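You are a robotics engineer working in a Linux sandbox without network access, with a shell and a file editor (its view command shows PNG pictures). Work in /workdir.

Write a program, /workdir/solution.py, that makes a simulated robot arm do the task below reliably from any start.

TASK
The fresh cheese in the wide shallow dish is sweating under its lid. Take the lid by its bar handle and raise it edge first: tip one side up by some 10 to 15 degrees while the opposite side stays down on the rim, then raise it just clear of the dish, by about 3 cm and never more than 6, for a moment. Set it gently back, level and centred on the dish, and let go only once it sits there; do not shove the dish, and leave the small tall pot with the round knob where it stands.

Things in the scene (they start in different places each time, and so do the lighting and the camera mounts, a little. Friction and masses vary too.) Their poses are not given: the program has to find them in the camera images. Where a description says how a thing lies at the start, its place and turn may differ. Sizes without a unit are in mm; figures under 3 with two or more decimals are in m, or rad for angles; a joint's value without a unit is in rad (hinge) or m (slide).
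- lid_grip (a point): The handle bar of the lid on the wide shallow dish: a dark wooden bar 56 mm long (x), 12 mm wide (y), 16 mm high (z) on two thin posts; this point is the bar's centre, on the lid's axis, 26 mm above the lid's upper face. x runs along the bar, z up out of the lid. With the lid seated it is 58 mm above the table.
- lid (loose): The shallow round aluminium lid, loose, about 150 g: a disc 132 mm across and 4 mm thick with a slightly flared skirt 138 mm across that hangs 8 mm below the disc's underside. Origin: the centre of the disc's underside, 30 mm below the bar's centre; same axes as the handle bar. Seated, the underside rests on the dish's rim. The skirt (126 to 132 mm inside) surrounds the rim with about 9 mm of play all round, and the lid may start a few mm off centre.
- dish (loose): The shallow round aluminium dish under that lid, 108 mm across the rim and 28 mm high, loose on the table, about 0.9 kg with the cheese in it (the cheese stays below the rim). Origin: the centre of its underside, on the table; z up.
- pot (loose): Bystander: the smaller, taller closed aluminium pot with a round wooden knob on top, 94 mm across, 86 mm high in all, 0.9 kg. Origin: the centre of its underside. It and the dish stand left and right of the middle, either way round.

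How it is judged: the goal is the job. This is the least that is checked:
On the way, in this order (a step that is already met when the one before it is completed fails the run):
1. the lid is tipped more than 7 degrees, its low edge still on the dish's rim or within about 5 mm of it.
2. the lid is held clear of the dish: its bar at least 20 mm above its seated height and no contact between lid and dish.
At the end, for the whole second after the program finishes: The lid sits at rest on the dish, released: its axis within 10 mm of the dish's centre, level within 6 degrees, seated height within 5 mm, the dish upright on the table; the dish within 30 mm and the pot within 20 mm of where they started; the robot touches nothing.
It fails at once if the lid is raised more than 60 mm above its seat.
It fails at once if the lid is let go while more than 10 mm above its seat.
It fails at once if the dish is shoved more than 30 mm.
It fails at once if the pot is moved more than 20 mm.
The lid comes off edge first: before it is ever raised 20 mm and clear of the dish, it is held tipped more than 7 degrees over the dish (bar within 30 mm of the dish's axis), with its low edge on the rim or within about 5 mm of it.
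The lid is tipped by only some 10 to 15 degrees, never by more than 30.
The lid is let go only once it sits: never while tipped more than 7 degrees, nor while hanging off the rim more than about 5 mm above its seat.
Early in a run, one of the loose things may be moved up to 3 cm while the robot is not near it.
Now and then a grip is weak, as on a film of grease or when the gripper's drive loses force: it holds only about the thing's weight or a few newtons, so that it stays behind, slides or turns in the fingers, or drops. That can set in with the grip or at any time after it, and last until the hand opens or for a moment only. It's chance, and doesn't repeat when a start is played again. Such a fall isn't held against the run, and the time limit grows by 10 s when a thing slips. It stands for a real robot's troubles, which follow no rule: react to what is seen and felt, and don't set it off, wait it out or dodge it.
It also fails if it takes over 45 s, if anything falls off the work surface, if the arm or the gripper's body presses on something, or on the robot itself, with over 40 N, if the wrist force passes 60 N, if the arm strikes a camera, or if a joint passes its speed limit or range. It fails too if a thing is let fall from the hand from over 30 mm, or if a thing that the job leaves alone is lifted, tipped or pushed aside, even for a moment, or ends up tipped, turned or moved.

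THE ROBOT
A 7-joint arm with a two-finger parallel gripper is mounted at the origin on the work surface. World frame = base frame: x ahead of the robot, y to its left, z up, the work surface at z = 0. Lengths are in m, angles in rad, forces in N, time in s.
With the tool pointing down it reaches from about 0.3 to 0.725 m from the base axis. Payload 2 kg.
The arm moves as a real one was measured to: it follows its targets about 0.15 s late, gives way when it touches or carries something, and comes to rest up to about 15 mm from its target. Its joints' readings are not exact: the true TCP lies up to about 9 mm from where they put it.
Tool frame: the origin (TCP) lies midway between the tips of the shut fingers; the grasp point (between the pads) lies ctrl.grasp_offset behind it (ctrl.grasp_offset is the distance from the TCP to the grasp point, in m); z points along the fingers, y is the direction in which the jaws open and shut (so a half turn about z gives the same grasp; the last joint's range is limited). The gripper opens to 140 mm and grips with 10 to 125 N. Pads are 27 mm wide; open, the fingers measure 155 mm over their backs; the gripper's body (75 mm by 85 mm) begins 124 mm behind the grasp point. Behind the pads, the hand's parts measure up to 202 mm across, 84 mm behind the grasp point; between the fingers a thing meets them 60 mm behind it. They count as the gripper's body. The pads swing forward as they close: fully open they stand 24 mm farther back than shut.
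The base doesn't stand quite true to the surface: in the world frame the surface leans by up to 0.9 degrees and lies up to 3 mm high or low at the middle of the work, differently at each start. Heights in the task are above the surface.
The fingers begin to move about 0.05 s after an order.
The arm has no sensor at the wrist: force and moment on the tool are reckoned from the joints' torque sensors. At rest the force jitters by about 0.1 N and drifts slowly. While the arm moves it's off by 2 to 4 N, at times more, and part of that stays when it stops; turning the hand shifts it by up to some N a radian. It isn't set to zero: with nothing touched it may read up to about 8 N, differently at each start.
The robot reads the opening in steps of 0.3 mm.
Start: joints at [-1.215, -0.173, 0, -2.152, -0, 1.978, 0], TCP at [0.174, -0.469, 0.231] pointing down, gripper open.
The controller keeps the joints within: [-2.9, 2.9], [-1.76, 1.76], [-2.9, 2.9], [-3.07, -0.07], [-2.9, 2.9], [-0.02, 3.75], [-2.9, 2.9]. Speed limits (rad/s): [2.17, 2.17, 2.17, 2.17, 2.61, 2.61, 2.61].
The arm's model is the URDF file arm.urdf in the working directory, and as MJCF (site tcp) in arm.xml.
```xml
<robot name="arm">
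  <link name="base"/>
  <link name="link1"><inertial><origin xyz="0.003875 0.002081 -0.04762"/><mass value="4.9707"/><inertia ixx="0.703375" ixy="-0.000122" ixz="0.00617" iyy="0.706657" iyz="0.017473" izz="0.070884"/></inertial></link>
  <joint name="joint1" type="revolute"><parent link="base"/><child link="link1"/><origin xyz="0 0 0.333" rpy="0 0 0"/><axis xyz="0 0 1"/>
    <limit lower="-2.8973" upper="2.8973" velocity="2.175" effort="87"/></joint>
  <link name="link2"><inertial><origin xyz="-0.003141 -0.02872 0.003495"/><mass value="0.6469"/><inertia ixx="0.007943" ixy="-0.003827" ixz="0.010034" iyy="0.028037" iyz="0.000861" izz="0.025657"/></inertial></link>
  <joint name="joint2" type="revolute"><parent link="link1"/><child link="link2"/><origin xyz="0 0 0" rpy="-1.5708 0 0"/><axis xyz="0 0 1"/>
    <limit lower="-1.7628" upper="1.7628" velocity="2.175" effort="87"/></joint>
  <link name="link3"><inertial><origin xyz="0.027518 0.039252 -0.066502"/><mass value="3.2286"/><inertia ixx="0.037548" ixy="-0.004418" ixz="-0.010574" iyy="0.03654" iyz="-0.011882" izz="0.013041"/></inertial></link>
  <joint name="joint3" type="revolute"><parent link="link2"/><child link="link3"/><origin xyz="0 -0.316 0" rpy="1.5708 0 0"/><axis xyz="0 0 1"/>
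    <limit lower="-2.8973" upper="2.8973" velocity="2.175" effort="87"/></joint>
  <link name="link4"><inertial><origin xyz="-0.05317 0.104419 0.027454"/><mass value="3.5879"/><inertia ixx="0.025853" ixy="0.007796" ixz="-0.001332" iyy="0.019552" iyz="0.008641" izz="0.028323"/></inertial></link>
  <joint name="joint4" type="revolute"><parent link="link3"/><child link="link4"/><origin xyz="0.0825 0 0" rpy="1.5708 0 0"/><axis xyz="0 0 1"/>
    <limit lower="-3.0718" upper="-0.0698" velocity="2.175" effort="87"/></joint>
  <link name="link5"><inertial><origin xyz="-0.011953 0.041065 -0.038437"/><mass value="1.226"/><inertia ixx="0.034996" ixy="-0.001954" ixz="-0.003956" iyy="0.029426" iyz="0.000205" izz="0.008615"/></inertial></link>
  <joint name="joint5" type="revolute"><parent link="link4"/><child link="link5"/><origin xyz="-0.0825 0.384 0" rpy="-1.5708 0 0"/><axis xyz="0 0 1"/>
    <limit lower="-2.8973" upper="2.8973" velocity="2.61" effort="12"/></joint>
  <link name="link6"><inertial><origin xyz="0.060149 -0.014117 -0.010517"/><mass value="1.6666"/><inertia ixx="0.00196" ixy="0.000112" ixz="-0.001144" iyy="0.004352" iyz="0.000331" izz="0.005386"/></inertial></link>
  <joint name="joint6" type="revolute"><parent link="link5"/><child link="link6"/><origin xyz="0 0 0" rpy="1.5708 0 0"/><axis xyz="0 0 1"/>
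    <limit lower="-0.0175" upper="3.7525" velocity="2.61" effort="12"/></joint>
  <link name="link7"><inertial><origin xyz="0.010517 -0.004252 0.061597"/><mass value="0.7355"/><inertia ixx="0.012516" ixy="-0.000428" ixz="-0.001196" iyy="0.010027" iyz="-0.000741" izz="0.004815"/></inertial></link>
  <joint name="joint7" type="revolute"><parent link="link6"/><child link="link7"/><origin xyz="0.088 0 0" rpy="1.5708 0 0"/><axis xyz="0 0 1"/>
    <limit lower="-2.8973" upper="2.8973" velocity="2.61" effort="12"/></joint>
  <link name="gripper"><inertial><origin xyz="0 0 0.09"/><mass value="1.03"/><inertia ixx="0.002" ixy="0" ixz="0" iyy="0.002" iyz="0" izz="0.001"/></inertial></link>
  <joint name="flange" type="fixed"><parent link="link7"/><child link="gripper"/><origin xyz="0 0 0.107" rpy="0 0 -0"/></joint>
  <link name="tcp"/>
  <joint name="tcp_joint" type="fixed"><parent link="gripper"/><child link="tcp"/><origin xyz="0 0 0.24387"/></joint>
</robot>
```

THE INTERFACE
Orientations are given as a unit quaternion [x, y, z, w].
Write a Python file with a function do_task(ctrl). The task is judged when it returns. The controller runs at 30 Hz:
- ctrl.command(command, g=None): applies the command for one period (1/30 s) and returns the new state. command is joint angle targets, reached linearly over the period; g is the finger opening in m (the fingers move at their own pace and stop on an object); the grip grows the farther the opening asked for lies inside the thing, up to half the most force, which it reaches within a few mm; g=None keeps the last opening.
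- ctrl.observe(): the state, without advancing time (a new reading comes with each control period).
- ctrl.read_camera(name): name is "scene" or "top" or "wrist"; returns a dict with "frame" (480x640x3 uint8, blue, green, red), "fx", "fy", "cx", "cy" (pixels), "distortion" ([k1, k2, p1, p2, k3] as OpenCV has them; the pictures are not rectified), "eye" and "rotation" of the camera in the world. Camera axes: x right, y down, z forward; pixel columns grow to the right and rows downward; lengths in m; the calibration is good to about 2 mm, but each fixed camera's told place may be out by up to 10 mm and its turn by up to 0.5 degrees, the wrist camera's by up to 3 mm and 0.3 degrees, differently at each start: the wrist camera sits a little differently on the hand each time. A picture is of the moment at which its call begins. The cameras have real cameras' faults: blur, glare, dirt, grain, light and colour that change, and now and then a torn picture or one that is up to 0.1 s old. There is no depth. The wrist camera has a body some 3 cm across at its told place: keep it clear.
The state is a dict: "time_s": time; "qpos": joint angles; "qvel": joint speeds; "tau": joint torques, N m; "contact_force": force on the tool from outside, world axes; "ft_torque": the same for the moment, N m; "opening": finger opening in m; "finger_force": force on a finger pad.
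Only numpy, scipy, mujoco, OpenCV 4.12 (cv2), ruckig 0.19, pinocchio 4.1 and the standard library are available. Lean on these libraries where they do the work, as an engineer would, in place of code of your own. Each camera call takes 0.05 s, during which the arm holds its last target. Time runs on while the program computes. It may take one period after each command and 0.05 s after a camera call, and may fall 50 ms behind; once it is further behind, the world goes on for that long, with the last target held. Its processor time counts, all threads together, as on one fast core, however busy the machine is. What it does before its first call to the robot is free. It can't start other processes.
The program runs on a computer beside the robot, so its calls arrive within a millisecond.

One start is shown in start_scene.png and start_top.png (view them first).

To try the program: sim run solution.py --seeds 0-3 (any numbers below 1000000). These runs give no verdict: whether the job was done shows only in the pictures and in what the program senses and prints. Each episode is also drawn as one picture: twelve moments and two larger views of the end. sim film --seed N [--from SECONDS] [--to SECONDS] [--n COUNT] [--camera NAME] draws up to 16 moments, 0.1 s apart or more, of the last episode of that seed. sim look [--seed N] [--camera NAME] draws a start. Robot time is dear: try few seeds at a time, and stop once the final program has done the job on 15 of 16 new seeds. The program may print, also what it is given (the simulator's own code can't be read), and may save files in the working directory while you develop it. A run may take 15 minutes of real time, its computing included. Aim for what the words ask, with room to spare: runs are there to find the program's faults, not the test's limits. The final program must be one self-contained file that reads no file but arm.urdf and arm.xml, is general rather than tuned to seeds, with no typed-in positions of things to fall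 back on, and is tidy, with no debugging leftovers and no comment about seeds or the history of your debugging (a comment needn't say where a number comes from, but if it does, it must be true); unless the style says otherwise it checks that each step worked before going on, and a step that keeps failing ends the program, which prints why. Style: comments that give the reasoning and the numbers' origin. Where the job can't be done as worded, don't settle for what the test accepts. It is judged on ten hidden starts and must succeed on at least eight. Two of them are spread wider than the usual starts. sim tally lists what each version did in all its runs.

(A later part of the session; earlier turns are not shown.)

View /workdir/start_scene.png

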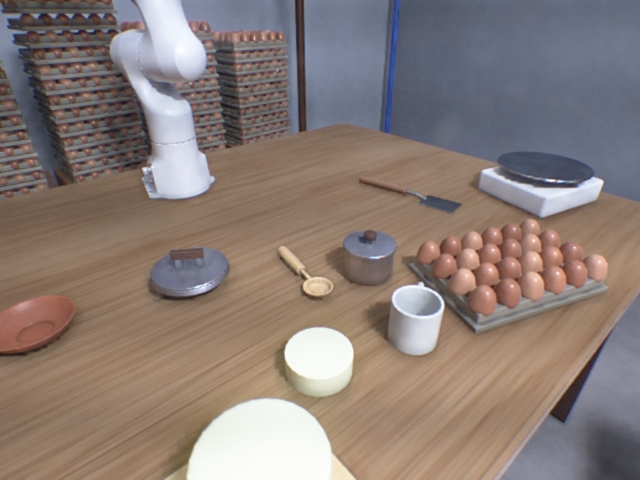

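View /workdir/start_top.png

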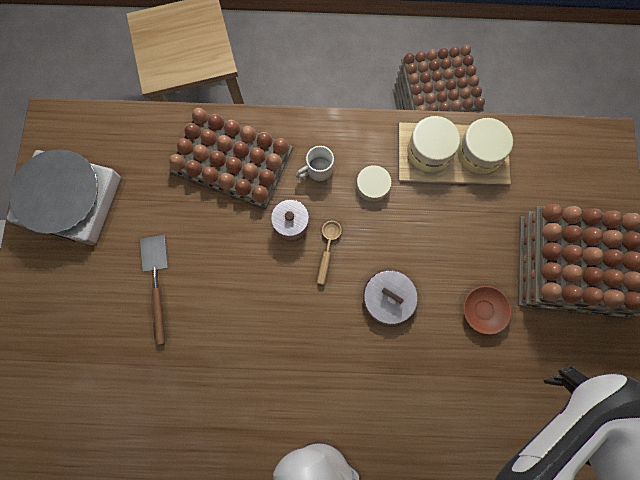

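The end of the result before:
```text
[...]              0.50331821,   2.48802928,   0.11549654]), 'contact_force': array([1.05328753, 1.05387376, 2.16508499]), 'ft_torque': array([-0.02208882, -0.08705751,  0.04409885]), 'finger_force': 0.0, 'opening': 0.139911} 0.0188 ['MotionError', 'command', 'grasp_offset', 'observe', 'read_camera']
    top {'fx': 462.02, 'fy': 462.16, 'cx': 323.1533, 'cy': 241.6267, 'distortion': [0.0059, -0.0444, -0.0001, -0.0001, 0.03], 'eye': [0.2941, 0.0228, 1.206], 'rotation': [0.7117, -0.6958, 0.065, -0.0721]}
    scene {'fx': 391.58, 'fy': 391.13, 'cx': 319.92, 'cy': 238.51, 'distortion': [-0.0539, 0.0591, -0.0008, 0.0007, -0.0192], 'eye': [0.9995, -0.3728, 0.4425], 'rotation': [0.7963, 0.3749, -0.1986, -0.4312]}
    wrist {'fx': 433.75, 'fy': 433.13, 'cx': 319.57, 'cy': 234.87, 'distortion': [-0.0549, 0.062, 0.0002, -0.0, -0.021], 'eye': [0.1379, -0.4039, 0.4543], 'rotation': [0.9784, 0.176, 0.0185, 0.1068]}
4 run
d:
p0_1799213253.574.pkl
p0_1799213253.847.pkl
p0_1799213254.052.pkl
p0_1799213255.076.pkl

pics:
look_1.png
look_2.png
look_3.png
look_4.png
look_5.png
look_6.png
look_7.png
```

```bash
cd /workdir; cat > base.py <<'E'
import cv2, mujoco, numpy as np
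from scipy.spatial.transform import Rotation as Rot
DT=1/30
class Cam:
    def __init__(s,c):
        s.frame=c['frame']; s.K=np.array([[c['fx'],0,c['cx']],[0,c['fy'],c['cy']],[0,0,1.]])
        s.dist=np.array(c['distortion'],float); s.eye=np.array(c['eye'],float); s.R=Rot.from_quat(c['rotation']).as_matrix()
    def project(s,P):
        P=np.asarray(P,float); C=(P.reshape(-1,3)-s.eye)@s.R
        x,y=C[:,0]/C[:,2],C[:,1]/C[:,2]; k1,k2,p1,p2,k3=s.dist; r=x*x+y*y; g=1+r*(k1+r*(k2+r*k3))
        u=x*g+2*p1*x*y+p2*(r+2*x*x); v=y*g+p1*(r+2*y*y)+2*p2*x*y
        return np.stack([u*s.K[0,0]+s.K[0,2],v*s.K[1,1]+s.K[1,2]],-1).reshape(P.shape[:-1]+(2,))
    def sample(s,P,img=None):
        uv=s.project(P).astype(np.float32)
        return cv2.remap(s.frame if img is None else img,uv[...,0],uv[...,1],cv2.INTER_LINEAR,borderMode=cv2.BORDER_REPLICATE)
def find_top(cam):
    st=.003; xs=np.arange(.2,.85,st); ys=np.arange(-.5,.5,st)
    X,Y=np.meshgrid(xs,ys,indexing='ij')
    g=np.log(cv2.GaussianBlur(cam.frame,(0,0),.7).astype(np.float32)+12)
    lid=cam.sample(np.dstack([X,Y,X*0+.03]),g); bar=cam.sample(np.dstack([X,Y,X*0+.062]),g).mean(2)
    k=np.arange(-28,29)*st; U,V=np.meshgrid(k,k,indexing='ij'); r=np.hypot(U,V)+1e-9
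    f=lambda im,m: cv2.filter2D(im,-1,(m/m.sum()).astype(np.float32))
    blue=lid[...,0]-lid[...,2]
    disc=f(blue,1.*((r>.04)&(r<.062)))-f(blue,1.*((r>.072)&(r<.084)))
    B=[]; A=np.radians(np.arange(0,180,10))
    for a in A:
        u=U*np.cos(a)+V*np.sin(a); v=-U*np.sin(a)+V*np.cos(a)
        parts=[]
        for sg in(-1,1):
            seg=(sg*u>.01)&(sg*u<.027)
            inn=f(bar,1.*(seg&(abs(v)<.005)))
            parts+= [f(bar,1.*(seg&(t*v>.011)&(t*v<.03)))-inn for t in(-1,1)]
        B.append(np.min(parts,0))
    B=np.array(B); sc=np.clip(disc,0,None)*np.clip(B.max(0),0,None)
    i,j=np.unravel_index(sc.argmax(),sc.shape)
    s2=sc.copy(); s2[np.hypot(X-xs[i],Y-ys[j])<.06]=0
    return np.array([xs[i],ys[j]]),A[B[:,i,j].argmax()],(disc[i,j],B[:,i,j].max(),sc.max(),s2.max())
class Kin:
    def __init__(s):
        s.m=mujoco.MjModel.from_xml_path('arm.xml'); s.d=mujoco.MjData(s.m)
    def fk(s,q):
        s.d.qpos[:]=q; mujoco.mj_kinematics(s.m,s.d); return s.d.site_xpos[0].copy(),s.d.site_xmat[0].reshape(3,3).copy()
    def jac(s):
        mujoco.mj_comPos(s.m,s.d); J=np.zeros((6,7)); mujoco.mj_jacSite(s.m,s.d,J[:3],J[3:],0); return J
    def ik(s,p,R,q):
        q=np.array(q,float)
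        for _ in range(60):
            p0,R0=s.fk(q); e=np.r_[p-p0,Rot.from_matrix(R@R0.T).as_rotvec()]
            if np.abs(e).max()<1e-5: break
            J=s.jac(); Ji=J.T@np.linalg.inv(J@J.T+1e-5*np.eye(6)); n=np.zeros(7); n[2]=-.3*q[2]
            d=Ji@e+(np.eye(7)-Ji@J)@n; q+=d*min(1,.3/np.abs(d).max())
        return q
def down(yaw): 
    c,s=np.cos(yaw),np.sin(yaw); return np.array([[c,s,0],[s,-c,0],[0,0,-1.]])
E
python - <<'E'
from base import *; import glob,pickle,time
K=Kin()
for f in sorted(glob.glob('d/p0*')):
    D=pickle.load(open(f,'rb')); t=time.time(); print(find_top(Cam(D['top'])),time.time()-t)
    p,R=K.fk(D['s']['qpos']); w=Cam(D['wrist']); print(R.T@(w.eye-p), Rot.from_matrix(R.T@w.R).as_euler('ZYX',degrees=True))
print(R)
E
```

```text
(array([ 0.584, -0.242]), np.float64(0.5235987755982988), (np.float32(0.49628696), np.float32(0.42394352), np.float32(0.21039765), np.float32(0.074040145))) 0.46217918395996094
[-0.07284048  0.01151147 -0.22364111] [-8.99907897e+01 -8.28277510e-02 -1.25086003e+01]
(array([0.56 , 0.223]), np.float64(0.3490658503988659), (np.float32(0.5638048), np.float32(0.5664935), np.float32(0.31939176), np.float32(0.063830085))) 0.4511854648590088
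[-0.07284125  0.01152229 -0.22364401] [-8.99881582e+01 -8.08825863e-02 -1.25075802e+01]
(array([ 0.407, -0.125]), np.float64(2.0943951023931953), (np.float32(0.46973366), np.float32(0.6471133), np.float32(0.3039709), np.float32(0.06119308))) 0.4665992259979248
[-0.07284081  0.01150773 -0.22364713] [-8.99895942e+01 -8.17887851e-02 -1.25089174e+01]
(array([0.566, 0.193]), np.float64(2.6179938779914944), (np.float32(0.32068166), np.float32(0.51660824), np.float32(0.16566679), np.float32(0.06715318))) 0.446544885635376
[-0.07283716  0.0115114  -0.22363343] [-8.99907688e+01 -8.13737775e-02 -1.25095189e+01]
[[ 3.48395211e-01 -9.37347635e-01 -4.32462569e-04]
 [-9.37346947e-01 -3.48395480e-01  1.13600649e-03]
 [-1.21550100e-03  9.58824931e-06 -9.99999261e-01]]
```

```bash
cd /workdir; cat base.py > probe1.py; cat >> probe1.py <<'E'
import pickle,time
def do_task(ctrl):
    K=Kin(); s=ctrl.observe(); log=[]; pics=[]
    top=ctrl.read_camera('top'); xy,a,sc=find_top(Cam(top)); print(xy,a,sc)
    az=np.arctan2(xy[1],xy[0]); yaw=az+(a-az+np.pi/2)%np.pi-np.pi/2
    q=s['qpos'].copy()
    def go(q1,T,g,hold):
        nonlocal q
        n=int(T*30)
        for i in range(1,n+hold+1):
            u=min(1,i/n); qq=q+(q1-q)*(u**3*(10-15*u+6*u*u)); log.append((qq,ctrl.command(qq,g)))
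        q=q1
    for z,T in((.18,2.5),(.13,1),(.09,1)):
        go(K.ik(np.r_[xy,z],down(yaw),q),T,.05,20)
        print(z,np.round((K.fk(log[-1][1]['qpos'])[0]-np.r_[xy,z])*1000,1),np.round(log[-1][1]['qpos']-q,4),log[-1][1]['contact_force'])
        pics.append(dict(s=ctrl.observe(),wrist=ctrl.read_camera('wrist'),scene=ctrl.read_camera('scene')))
    go(q,.1,.012,25); pics.append(dict(s=ctrl.observe(),wrist=ctrl.read_camera('wrist')))
    for d in ([0,0,.01],[0,0,0],[.01,0,0],[0,0,0],[0,.01,0],[0,0,0]):
        go(K.ik(np.r_[xy,.09]+d,down(yaw),q),1,.012,10)
        print(d,np.round((K.fk(log[-1][1]['qpos'])[0]-np.r_[xy,.09])*1000,1),log[-1][1]['contact_force'].round(1))
    pickle.dump(dict(log=log,pics=pics,top=top,xy=xy,yaw=yaw),open(f'd/p1_{xy[0]:.3f}_{xy[1]:.3f}.pkl','wb'))
E
sim run probe1.py --seeds 0-3; python - <<'E'
import glob,pickle,cv2,numpy as np
rows=[]
for f in sorted(glob.glob('d/p1*')):
    D=pickle.load(open(f,'rb')); rows.append(np.hstack([D['pics'][i]['wrist']['frame'] for i in(0,2,3)]))
cv2.imwrite('m.png',np.vstack(rows))
E
```

View /workdir/m.png

```text
seed 0: ran (17.51 s, 0.38 s of it while the program computed)
  peaks (forces smoothed over 0.04 s; joint_speed as a share of its limit): {'wrist_N': 1.52, 'joint_speed': 0.52}
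  printed:
    [0.566 0.193] 2.6179938779914944 (np.float32(0.32068166), np.float32(0.51660824), np.float32(0.16566679), np.float32(0.06715318))
    0.18 [-8.8 -1.1 -0.4] [-0.0198 -0.0122  0.0181 -0.0145  0.0095 -0.0113 -0.0125] [-2.16560248  0.63345936 -3.05077981]
    0.13 [-6.3 -0.1 -0.2] [-0.0209  0.0019  0.0199  0.0068  0.008  -0.0256 -0.0115] [-4.19207259  0.97668182 -2.27900444]
    0.09 [-6.5 -0.3  0.2] [-0.0207  0.0003  0.0199  0.0056  0.0064 -0.0261 -0.0104] [-3.94150794  1.99390804 -1.36332023]
    [0, 0, 0.01] [-1.6  1.1  5.1] [-4.2  0.1 -2.1]
    [0, 0, 0] [-6.1 -0.8  1. ] [-2.8  2.  -1.6]
    [0.01, 0, 0] [ 1.9 -1.5  0.5] [-2.   0.9 -3.6]
    [0, 0, 0] [-2.4  0.3 -2.4] [-2.8  0.4 -1.8]
    [0, 0.01, 0] [-5.4  8.9 -2.4] [-3.3 -0.8 -2.7]
    [0, 0, 0] [-2.5  0.6 -2.5] [-3.3  3.3 -3.3]
seed 1: ran (17.5 s, 0.37 s of it while the program computed)
  peaks (forces smoothed over 0.04 s; joint_speed as a share of its limit): {'wrist_N': 0.8, 'joint_speed': 0.29}
  printed:
    [ 0.407 -0.125] 2.0943951023931953 (np.float32(0.46973366), np.float32(0.6471133), np.float32(0.3039709), np.float32(0.06119308))
    0.18 [-4.6 -3.5 -2.6] [-0.0119  0.0245  0.0116  0.0224 -0.0161 -0.0291 -0.008 ] [-0.57770268 -0.88874223 -0.53563912]
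    0.13 [-6.6 -1.3 -0.1] [-0.0214  0.0015  0.0211  0.0065 -0.0073 -0.0255 -0.0105] [ 0.68589878 -0.92911912  1.27055529]
    0.09 [-6.   0.2  0.4] [-0.0215 -0.0003  0.0212  0.0063 -0.0008 -0.0269 -0.0127] [ 2.02287731 -0.47594141  0.20448753]
    [0, 0, 0.01] [-1.  -0.9  4.7] [ 0.3 -1.1 -0.3]
    [0, 0, 0] [-5.6  0.8  1.1] [ 2.6 -0.6  0.3]
    [0.01, 0, 0] [2.3 1.6 0.3] [ 0.6 -3.1 -1.2]
    [0, 0, 0] [-2.1  0.5 -2.5] [ 1.1 -1.5  0.9]
    [0, 0.01, 0] [-1.6  9.4 -3.9] [ 0.1 -1.  -1.5]
    [0, 0, 0] [-3.3  3.7 -3.9] [-1.5 -0.4 -1.8]
seed 2: ran (17.51 s, 0.38 s of it while the program computed)
  peaks (forces smoothed over 0.04 s; joint_speed as a share of its limit): {'wrist_N': 1.52, 'joint_speed': 0.53}
  printed:
    [0.56  0.223] 0.3490658503988659 (np.float32(0.5638048), np.float32(0.5664935), np.float32(0.31939176), np.float32(0.063830085))
    0.18 [-8.6 -0.4 -0.2] [-0.0189 -0.0126  0.0184 -0.0152  0.0106 -0.0091  0.014 ] [ 0.99547486  0.16925713 -1.97876643]
    0.13 [-6.2  0.7  0. ] [-0.0203  0.0017  0.0206  0.0065  0.0087 -0.0238  0.0144] [ 0.96947915  0.90367495 -1.18115906]
    0.09 [-6.3  0.4  0.4] [-0.0201  0.      0.0206  0.0053  0.0069 -0.0241  0.0146] [-2.15636099  1.14685446 -2.30608113]
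    [0, 0, 0.01] [-1.4  2.   5.2] [-1.7 -0.2 -3.2]
    [0, 0, 0] [-5.9 -0.2  1.1] [-0.6  0.3 -2.9]
    [0.01, 0, 0] [ 2.2 -1.2  0.6] [ 0.4  0.6 -1.6]
    [0, 0, 0] [-2.2  0.8 -2.2] [-1.2  0.4 -1.3]
    [0, 0.01, 0] [-5.5  8.8 -2.2] [ 0.3  1.4 -2.1]
    [0, 0, 0] [-2.2  0.9 -2.2] [-1.8  3.6 -1.5]
seed 3: ran (17.52 s, 0.39 s of it while the program computed)
  peaks (forces smoothed over 0.04 s; joint_speed as a share of its limit): {'wrist_N': 0.84, 'joint_speed': 0.27}
  printed:
    [ 0.584 -0.242] 0.5235987755982988 (np.float32(0.49628696), np.float32(0.42394352), np.float32(0.21039765), np.float32(0.074040145))
    0.18 [-4.5  6.7 -0.3] [-0.0099 -0.0135  0.011  -0.0185  0.0126 -0.0019  0.0145] [-1.06073205 -1.101168   -0.56353785]
    0.13 [-3.3  5.9 -0. ] [-0.0188  0.0019  0.0206  0.0065  0.0093 -0.0229  0.0149] [-2.38223641  1.51777515  0.56566937]
    0.09 [-3.7  5.6  0.4] [-0.0186 -0.      0.0206  0.005   0.0069 -0.0231  0.0153] [-1.5561833   1.27411251  3.02903108]
    [0, 0, 0.01] [1.  3.5 5.3] [-2.7  0.4 -0. ]
    [0, 0, 0] [-3.7  5.   1.1] [-2.2  0.5  0.2]
    [0.01, 0, 0] [4.1 5.6 0.7] [-1.8  0.5 -0.9]
    [0, 0, 0] [-0.2  3.3 -2.1] [-1.1  0.5 -0.5]
    [0, 0.01, 0] [ 0.4 12.2 -3.7] [-3.1 -0.1 -0.8]
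    [0, 0, 0] [-2.3  4.  -3.6] [ 1.  -0.4  1.6]
seed 0 drawn, picture: /workdir/pics/film_8_0.png
seed 1 drawn, picture: /workdir/pics/film_8_1.png
seed 2 drawn, picture: /workdir/pics/film_8_2.png
seed 3 drawn, picture: /workdir/pics/film_8_3.png
4 run
```

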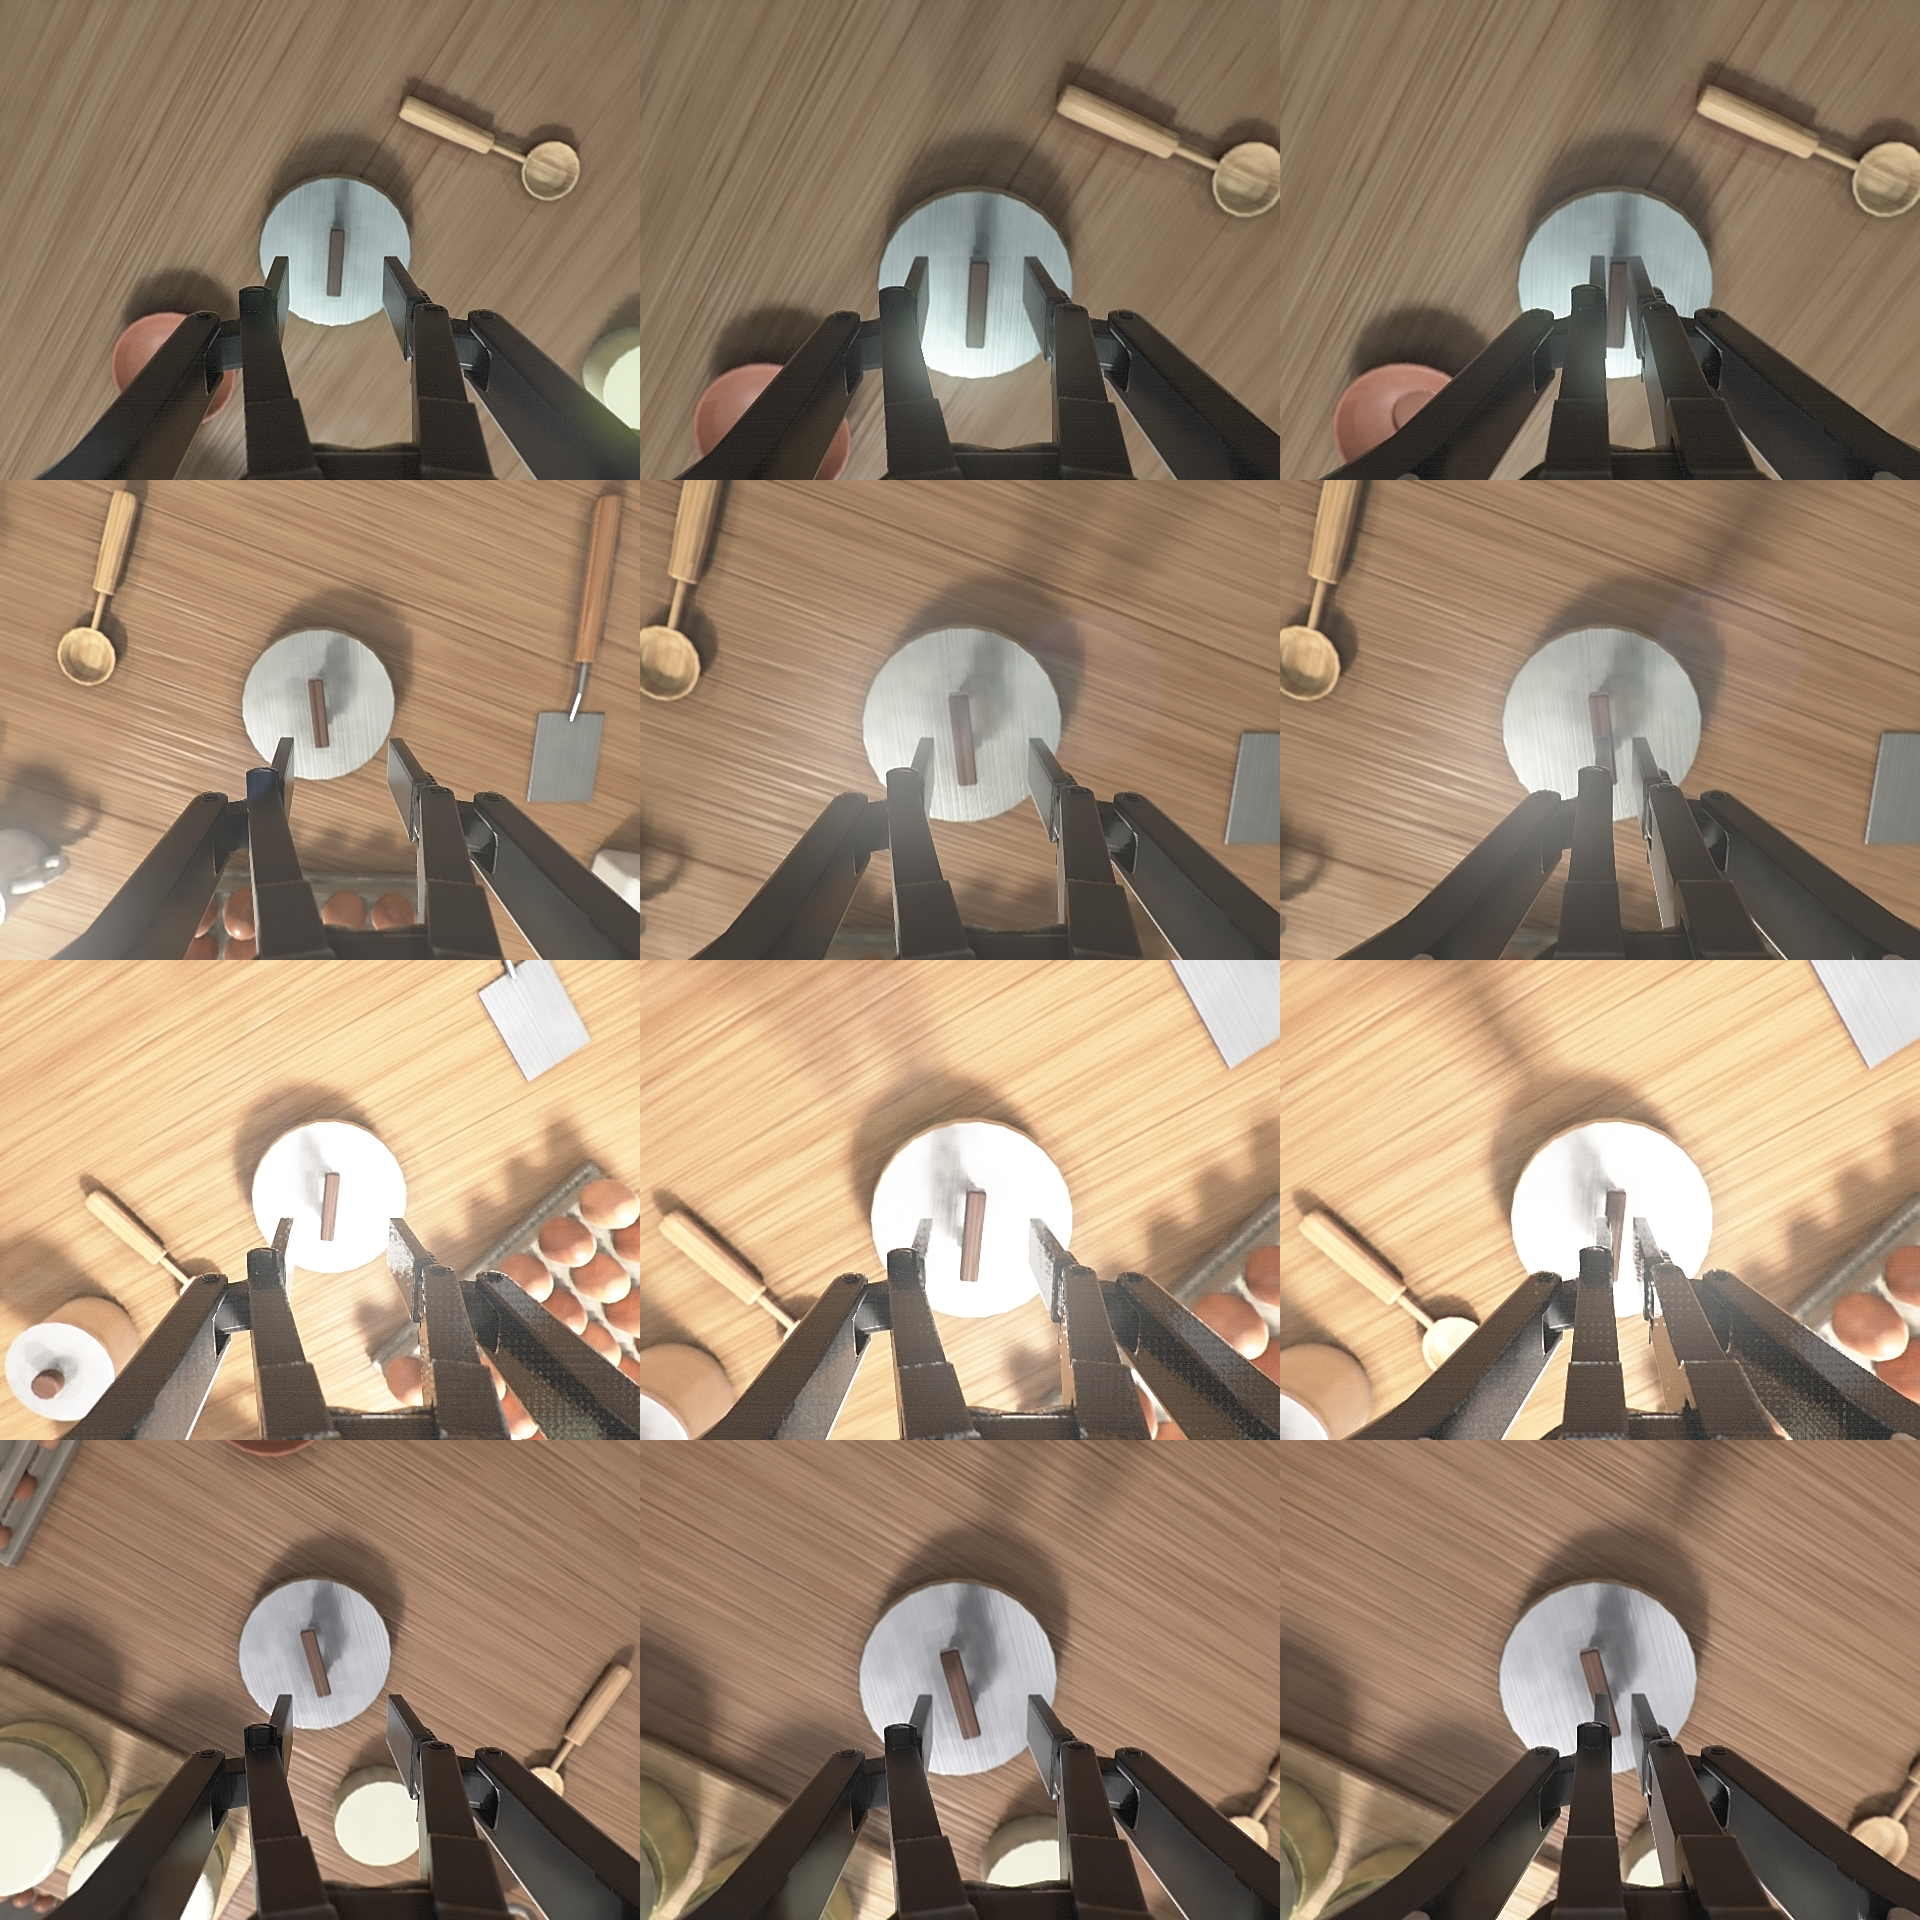

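```bash
cd /workdir; python - <<'E'
from base import *; import glob,pickle
rows=[];r2=[]
for f in sorted(glob.glob('d/p1*')):
    D=pickle.load(open(f,'rb')); c=Cam(D['pics'][0]['scene']); u,v=c.project(np.r_[D['xy'],.03])
    rows.append(cv2.resize(cv2.getRectSubPix(c.frame,(120,100),(float(u),float(v))),None,fx=4,fy=4,interpolation=cv2.INTER_CUBIC))
    c=Cam(D['pics'][2]['wrist']); u,v=c.project(np.r_[D['xy'],.03])
    r2.append(cv2.resize(cv2.getRectSubPix(c.frame,(240,240),(float(u),float(v))),None,fx=2,fy=2,interpolation=cv2.INTER_CUBIC))
cv2.imwrite('m.png',np.vstack([np.hstack(rows),np.hstack(r2)]))
np.set_printoptions(linewidth=200,suppress=True,precision=4)
L=D['log']
for i in range(0,len(L),8): print(i,L[i][0]-L[i][1]['qpos'],L[i][1]['qvel'].round(2))
E
python -c "import matplotlib"
```

View /workdir/m.png

```text
0 [ 0.  0. -0.  0.  0.  0. -0.] [-0. -0. -0.  0. -0. -0.  0.]
8 [ 0.0112  0.0062 -0.0002  0.0064 -0.0001  0.0004 -0.013 ] [ 0.01  0.    0.02 -0.    0.    0.   -0.  ]
16 [ 0.0413  0.033  -0.0051  0.0331 -0.001   0.002  -0.0622] [ 0.17  0.04  0.04  0.02 -0.    0.   -0.14]
24 [ 0.0712  0.0582 -0.0101  0.0576 -0.0026  0.0047 -0.1122] [ 0.36  0.2   0.04  0.18  0.    0.02 -0.37]
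32 [ 0.0925  0.069  -0.0147  0.0707 -0.0049  0.0014 -0.1513] [ 0.52  0.3   0.05  0.26  0.    0.03 -0.55]
40 [ 0.0979  0.0714 -0.0178  0.0755 -0.0074 -0.0012 -0.169 ] [ 0.59  0.33  0.04  0.3   0.    0.03 -0.65]
48 [ 0.0862  0.0644 -0.0179  0.0708 -0.0097 -0.0019 -0.1596] [ 0.56  0.31  0.02  0.29  0.    0.02 -0.64]
56 [ 0.0606  0.0497 -0.0149  0.0572 -0.0114 -0.0005 -0.1257] [ 0.42  0.24  0.    0.23 -0.    0.   -0.52]
64 [ 0.0315  0.0316 -0.0119  0.0389 -0.0123  0.0014 -0.0778] [ 0.23  0.14 -0.    0.13 -0.   -0.   -0.33]
72 [ 0.0121  0.0168 -0.0111  0.0232 -0.0126  0.0019 -0.0341] [ 0.04  0.04 -0.    0.05  0.    0.   -0.14]
80 [ 0.0099  0.0135 -0.011   0.0187 -0.0126  0.0019 -0.0165] [ 0.    0.   -0.    0.    0.    0.   -0.02]
88 [ 0.0099  0.0135 -0.011   0.0185 -0.0126  0.0019 -0.0146] [-0.  0.  0.  0. -0.  0. -0.]
96 [ 0.0099  0.0136 -0.0111  0.0184 -0.0126  0.0022 -0.0145] [-0.  0. -0.  0.  0. -0.  0.]
104 [ 0.0132  0.0201 -0.0148  0.0039 -0.0119  0.0257 -0.0149] [ 0.    0.04 -0.    0.   -0.    0.   -0.  ]
112 [ 0.0207  0.0152 -0.023  -0.0205 -0.0103  0.0546 -0.0155] [-0.    0.13 -0.   -0.09 -0.    0.19 -0.01]
120 [ 0.022   0.0014 -0.0238 -0.0147 -0.0093  0.0385 -0.0149] [ 0.02  0.06 -0.03 -0.08  0.    0.14 -0.  ]
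128 [ 0.0189 -0.0019 -0.0209 -0.0065 -0.0093  0.0238 -0.015 ] [ 0.    0.   -0.    0.   -0.    0.02  0.  ]
136 [ 0.0187 -0.0019 -0.0206 -0.0065 -0.0093  0.0229 -0.0149] [-0. -0.  0. -0. -0. -0. -0.]
144 [ 0.0188 -0.0019 -0.0206 -0.0065 -0.0093  0.0229 -0.0149] [ 0.  0.  0. -0.  0. -0.  0.]
152 [ 0.0198  0.0037 -0.0218 -0.0111 -0.009   0.0331 -0.0151] [ 0.   -0.   -0.   -0.01  0.    0.01 -0.  ]
160 [ 0.0219  0.0169 -0.024  -0.0137 -0.008   0.0499 -0.0155] [ 0.01  0.08 -0.02 -0.08  0.    0.14 -0.  ]
168 [ 0.0211  0.0084 -0.0232 -0.0103 -0.007   0.0399 -0.0155] [ 0.02  0.09 -0.02 -0.05 -0.    0.14 -0.  ]
176 [ 0.0188  0.     -0.0209 -0.005  -0.0069  0.0246 -0.0153] [ 0.01 -0.   -0.01 -0.01  0.    0.01  0.  ]
184 [ 0.0186  0.     -0.0206 -0.005  -0.0069  0.0231 -0.0153] [-0.  0.  0.  0. -0. -0. -0.]
192 [ 0.0186 -0.     -0.0206 -0.005  -0.0069  0.0231 -0.0153] [-0. -0. -0. -0.  0. -0. -0.]
200 [ 0.0186  0.     -0.0206 -0.005  -0.0069  0.0231 -0.0153] [-0. -0. -0.  0.  0.  0. -0.]
208 [ 0.0186 -0.     -0.0206 -0.005  -0.0069  0.0231 -0.0153] [-0. -0. -0.  0.  0.  0. -0.]
216 [ 0.0186  0.     -0.0206 -0.005  -0.0069  0.0231 -0.0153] [-0.  0.  0. -0. -0.  0. -0.]
224 [ 0.0186 -0.     -0.0206 -0.005  -0.0069  0.023  -0.0153] [ 0. -0. -0.  0. -0. -0.  0.]
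232 [ 0.0193 -0.0026 -0.0214 -0.0031 -0.0065  0.0185 -0.0155] [-0. -0. -0. -0. -0. -0. -0.]
240 [ 0.0202 -0.0085 -0.0224  0.     -0.0055  0.008  -0.0159] [ 0.01  0.   -0.01  0.02  0.   -0.   -0.  ]
248 [ 0.0197 -0.012  -0.0221 -0.0042 -0.0049  0.0017 -0.0161] [ 0.01 -0.   -0.01  0.01  0.   -0.   -0.  ]
256 [ 0.0189 -0.011  -0.0213 -0.0051 -0.0048  0.0012 -0.016 ] [ 0. -0. -0. -0. -0. -0. -0.]
264 [ 0.0189 -0.011  -0.0212 -0.0051 -0.0048  0.0013 -0.016 ] [-0.   -0.   -0.   -0.01  0.    0.   -0.  ]
272 [ 0.0194 -0.0084 -0.0217 -0.007  -0.0046  0.0058 -0.0161] [ 0. -0. -0. -0. -0.  0. -0.]
280 [ 0.0198 -0.0025 -0.0221 -0.0105 -0.0041  0.0159 -0.0164] [ 0.01  0.   -0.01 -0.01 -0.   -0.   -0.  ]
288 [ 0.0192  0.0012 -0.0215 -0.0063 -0.0037  0.0223 -0.0165] [ 0.   -0.   -0.01 -0.02  0.   -0.   -0.  ]
296 [ 0.0187  0.0014 -0.0209 -0.0045 -0.0037  0.0226 -0.0165] [-0.  0.  0.  0.  0.  0.  0.]
304 [ 0.0187  0.0015 -0.0209 -0.0044 -0.0037  0.0226 -0.0165] [ 0. -0.  0.  0. -0. -0. -0.]
312 [ 0.0198  0.007  -0.021   0.004  -0.0037  0.0197 -0.0153] [ 0.  0.  0. -0. -0. -0. -0.]
320 [ 0.0209  0.0193 -0.0214  0.023  -0.0036  0.0113 -0.0125] [0.01 0.   0.   0.01 0.   0.01 0.  ]
328 [ 0.0197  0.0199 -0.0213  0.0246 -0.0036  0.0067 -0.0107] [ 0.01  0.04 -0.    0.05 -0.   -0.   -0.  ]
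336 [ 0.0188  0.0138 -0.0208  0.0175 -0.0036  0.0065 -0.0106] [-0.    0.   -0.    0.01  0.    0.   -0.  ]
344 [ 0.0187  0.0135 -0.0207  0.0168 -0.0036  0.0065 -0.0107] [ 0. -0.  0. -0.  0. -0. -0.]
352 [ 0.0181  0.008  -0.0211  0.0085 -0.0032  0.0094 -0.0121] [-0. -0. -0.  0.  0.  0.  0.]
360 [ 0.0168 -0.0045 -0.0207 -0.0106 -0.0024  0.016  -0.0154] [-0.    0.   -0.01 -0.    0.   -0.   -0.  ]
368 [ 0.016  -0.0124 -0.0192 -0.0183 -0.0019  0.0202 -0.0175] [-0.   -0.   -0.01 -0.02  0.    0.   -0.  ]
376 [ 0.0159 -0.0129 -0.0186 -0.0173 -0.0019  0.0204 -0.0173] [ 0.  0. -0.  0.  0. -0. -0.]
384 [ 0.016  -0.0129 -0.0186 -0.0174 -0.0018  0.0204 -0.0173] [-0.  0.  0.  0.  0.  0.  0.]
392 [ 0.0183 -0.0151 -0.018  -0.0206 -0.0021  0.0216 -0.0141] [ 0.  0.  0. -0. -0. -0.  0.]
400 [ 0.019  -0.0201 -0.0167 -0.0266 -0.0026  0.0242 -0.0068] [ 0.03 -0.   -0.   -0.01 -0.   -0.   -0.  ]
408 [ 0.016  -0.0233 -0.0159 -0.0292 -0.0029  0.0258 -0.0022] [ 0.02 -0.   -0.   -0.01 -0.   -0.    0.  ]
416 [ 0.0146 -0.0221 -0.0159 -0.0277 -0.0029  0.0259 -0.0019] [-0.   -0.01  0.   -0.    0.   -0.    0.  ]
424 [ 0.0146 -0.0218 -0.0159 -0.0273 -0.0029  0.0259 -0.0019] [-0. -0.  0.  0. -0. -0. -0.]
432 [ 0.0126 -0.0196 -0.017  -0.0239 -0.0024  0.0248 -0.0053] [ 0. -0. -0.  0.  0.  0.  0.]
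440 [ 0.0082 -0.0145 -0.015  -0.0163 -0.0013  0.0221 -0.013 ] [-0.   -0.   -0.03  0.    0.    0.   -0.  ]
448 [ 0.0054 -0.0113 -0.0104 -0.0115 -0.0006  0.0194 -0.0178] [-0.    0.   -0.01  0.   -0.    0.   -0.  ]
456 [ 0.0053 -0.0111 -0.0089 -0.0111 -0.0005  0.0188 -0.0182] [-0.  0. -0.  0.  0.  0. -0.]
Traceback (most recent call last):
  File "<string>", line 1, in <module>
    import matplotlib
ModuleNotFoundError: No module named 'matplotlib'
```

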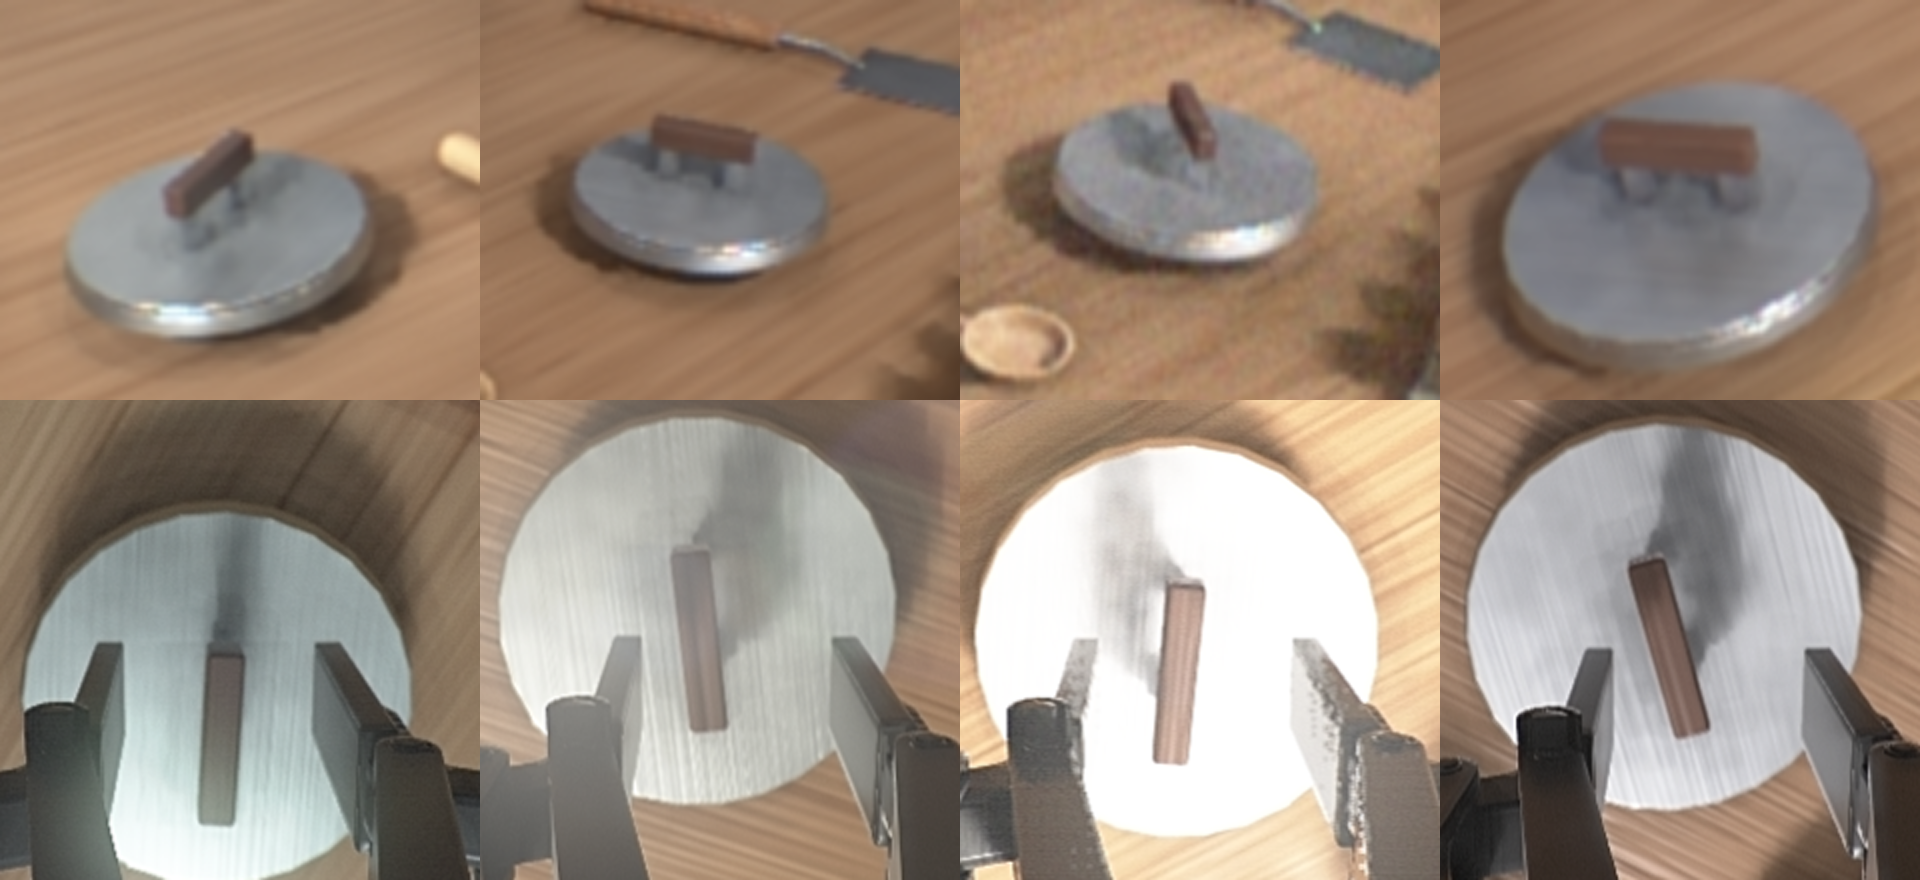

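```bash
cd /workdir; cat > ident.py <<'E'
from base import *; import glob,pickle
from scipy.optimize import least_squares
np.set_printoptions(linewidth=200,suppress=True,precision=4)
class Plant:
    def __init__(s,th,q0,delay=0):
        s.m=mujoco.MjModel.from_xml_path('arm.xml'); s.m.opt.gravity[:]=0; s.m.opt.timestep=1/300; s.m.opt.integrator=3
        s.d=mujoco.MjData(s.m); s.d.qpos[:]=q0; s.m.dof_frictionloss[:]=th[:7]; s.m.dof_solimp[:,:2]=.99; s.m.dof_solref[:,0]=.007
        s.Kq=np.array([40,30,50,25,35,25,10.]); s.m.dof_damping[:]=np.array([4,6,5,5,3,2,1.])*th[9]
        s.Kx=np.r_[[750*th[7]]*3,[15*th[8]]*3]; s.Dx=np.r_[[37]*3,[2]*3]*th[10]; s.last=q0.copy(); s.J=np.zeros((6,7)); s.f=q0.copy(); s.tau=th[11]
    def step(s,qc):
        for k in range(10):
            t=s.last+(qc-s.last)*(k+1)/10; s.f+=(t-s.f)*(1-np.exp(-1/300/s.tau))
            mujoco.mj_step1(s.m,s.d); mujoco.mj_jacSite(s.m,s.d,s.J[:3],s.J[3:],0); e=s.f-s.d.qpos
            s.d.qfrc_applied[:]=s.Kq*e+s.J.T@(s.Kx*(s.J@e)-s.Dx*(s.J@s.d.qvel))+s.d.qfrc_bias
            mujoco.mj_step2(s.m,s.d)
        s.last=qc.copy(); return s.d.qpos.copy()
if __name__=='__main__':
  for f in sorted(glob.glob('d/p1*'))[::3]:
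    L=pickle.load(open(f,'rb'))['log']; C=np.array([l[0] for l in L]); Q=np.array([l[1]['qpos'] for l in L])
    def res(x):
        P=Plant(np.exp(x),Q[0]); return (np.array([P.step(c) for c in C])-Q).ravel()
    x=np.log([1,1,1,1,.5,.5,.3,1,1,1,1,.02]); print(res(x).std())
    r=least_squares(res,x,diff_step=None,jac='2-point',max_nfev=25); print(np.exp(r.x),r.fun.reshape(-1,7).std(0))
E
python ident.py
```

```text
0.01000352688385623
[1.2738 1.2141 0.5623 0.573  0.4692 1.6315 0.0092 1.3042 5.2874 1.0431 1.4898 0.0762] [0.0007 0.0017 0.0018 0.0019 0.0051 0.0016 0.0025]
0.010173141664971401
[1.4057 1.6818 0.4149 0.3045 4.756  1.2989 0.5641 0.9673 1.0144 0.9342 1.0301 0.0701] [0.0014 0.002  0.0013 0.0018 0.0006 0.0017 0.0009]
```

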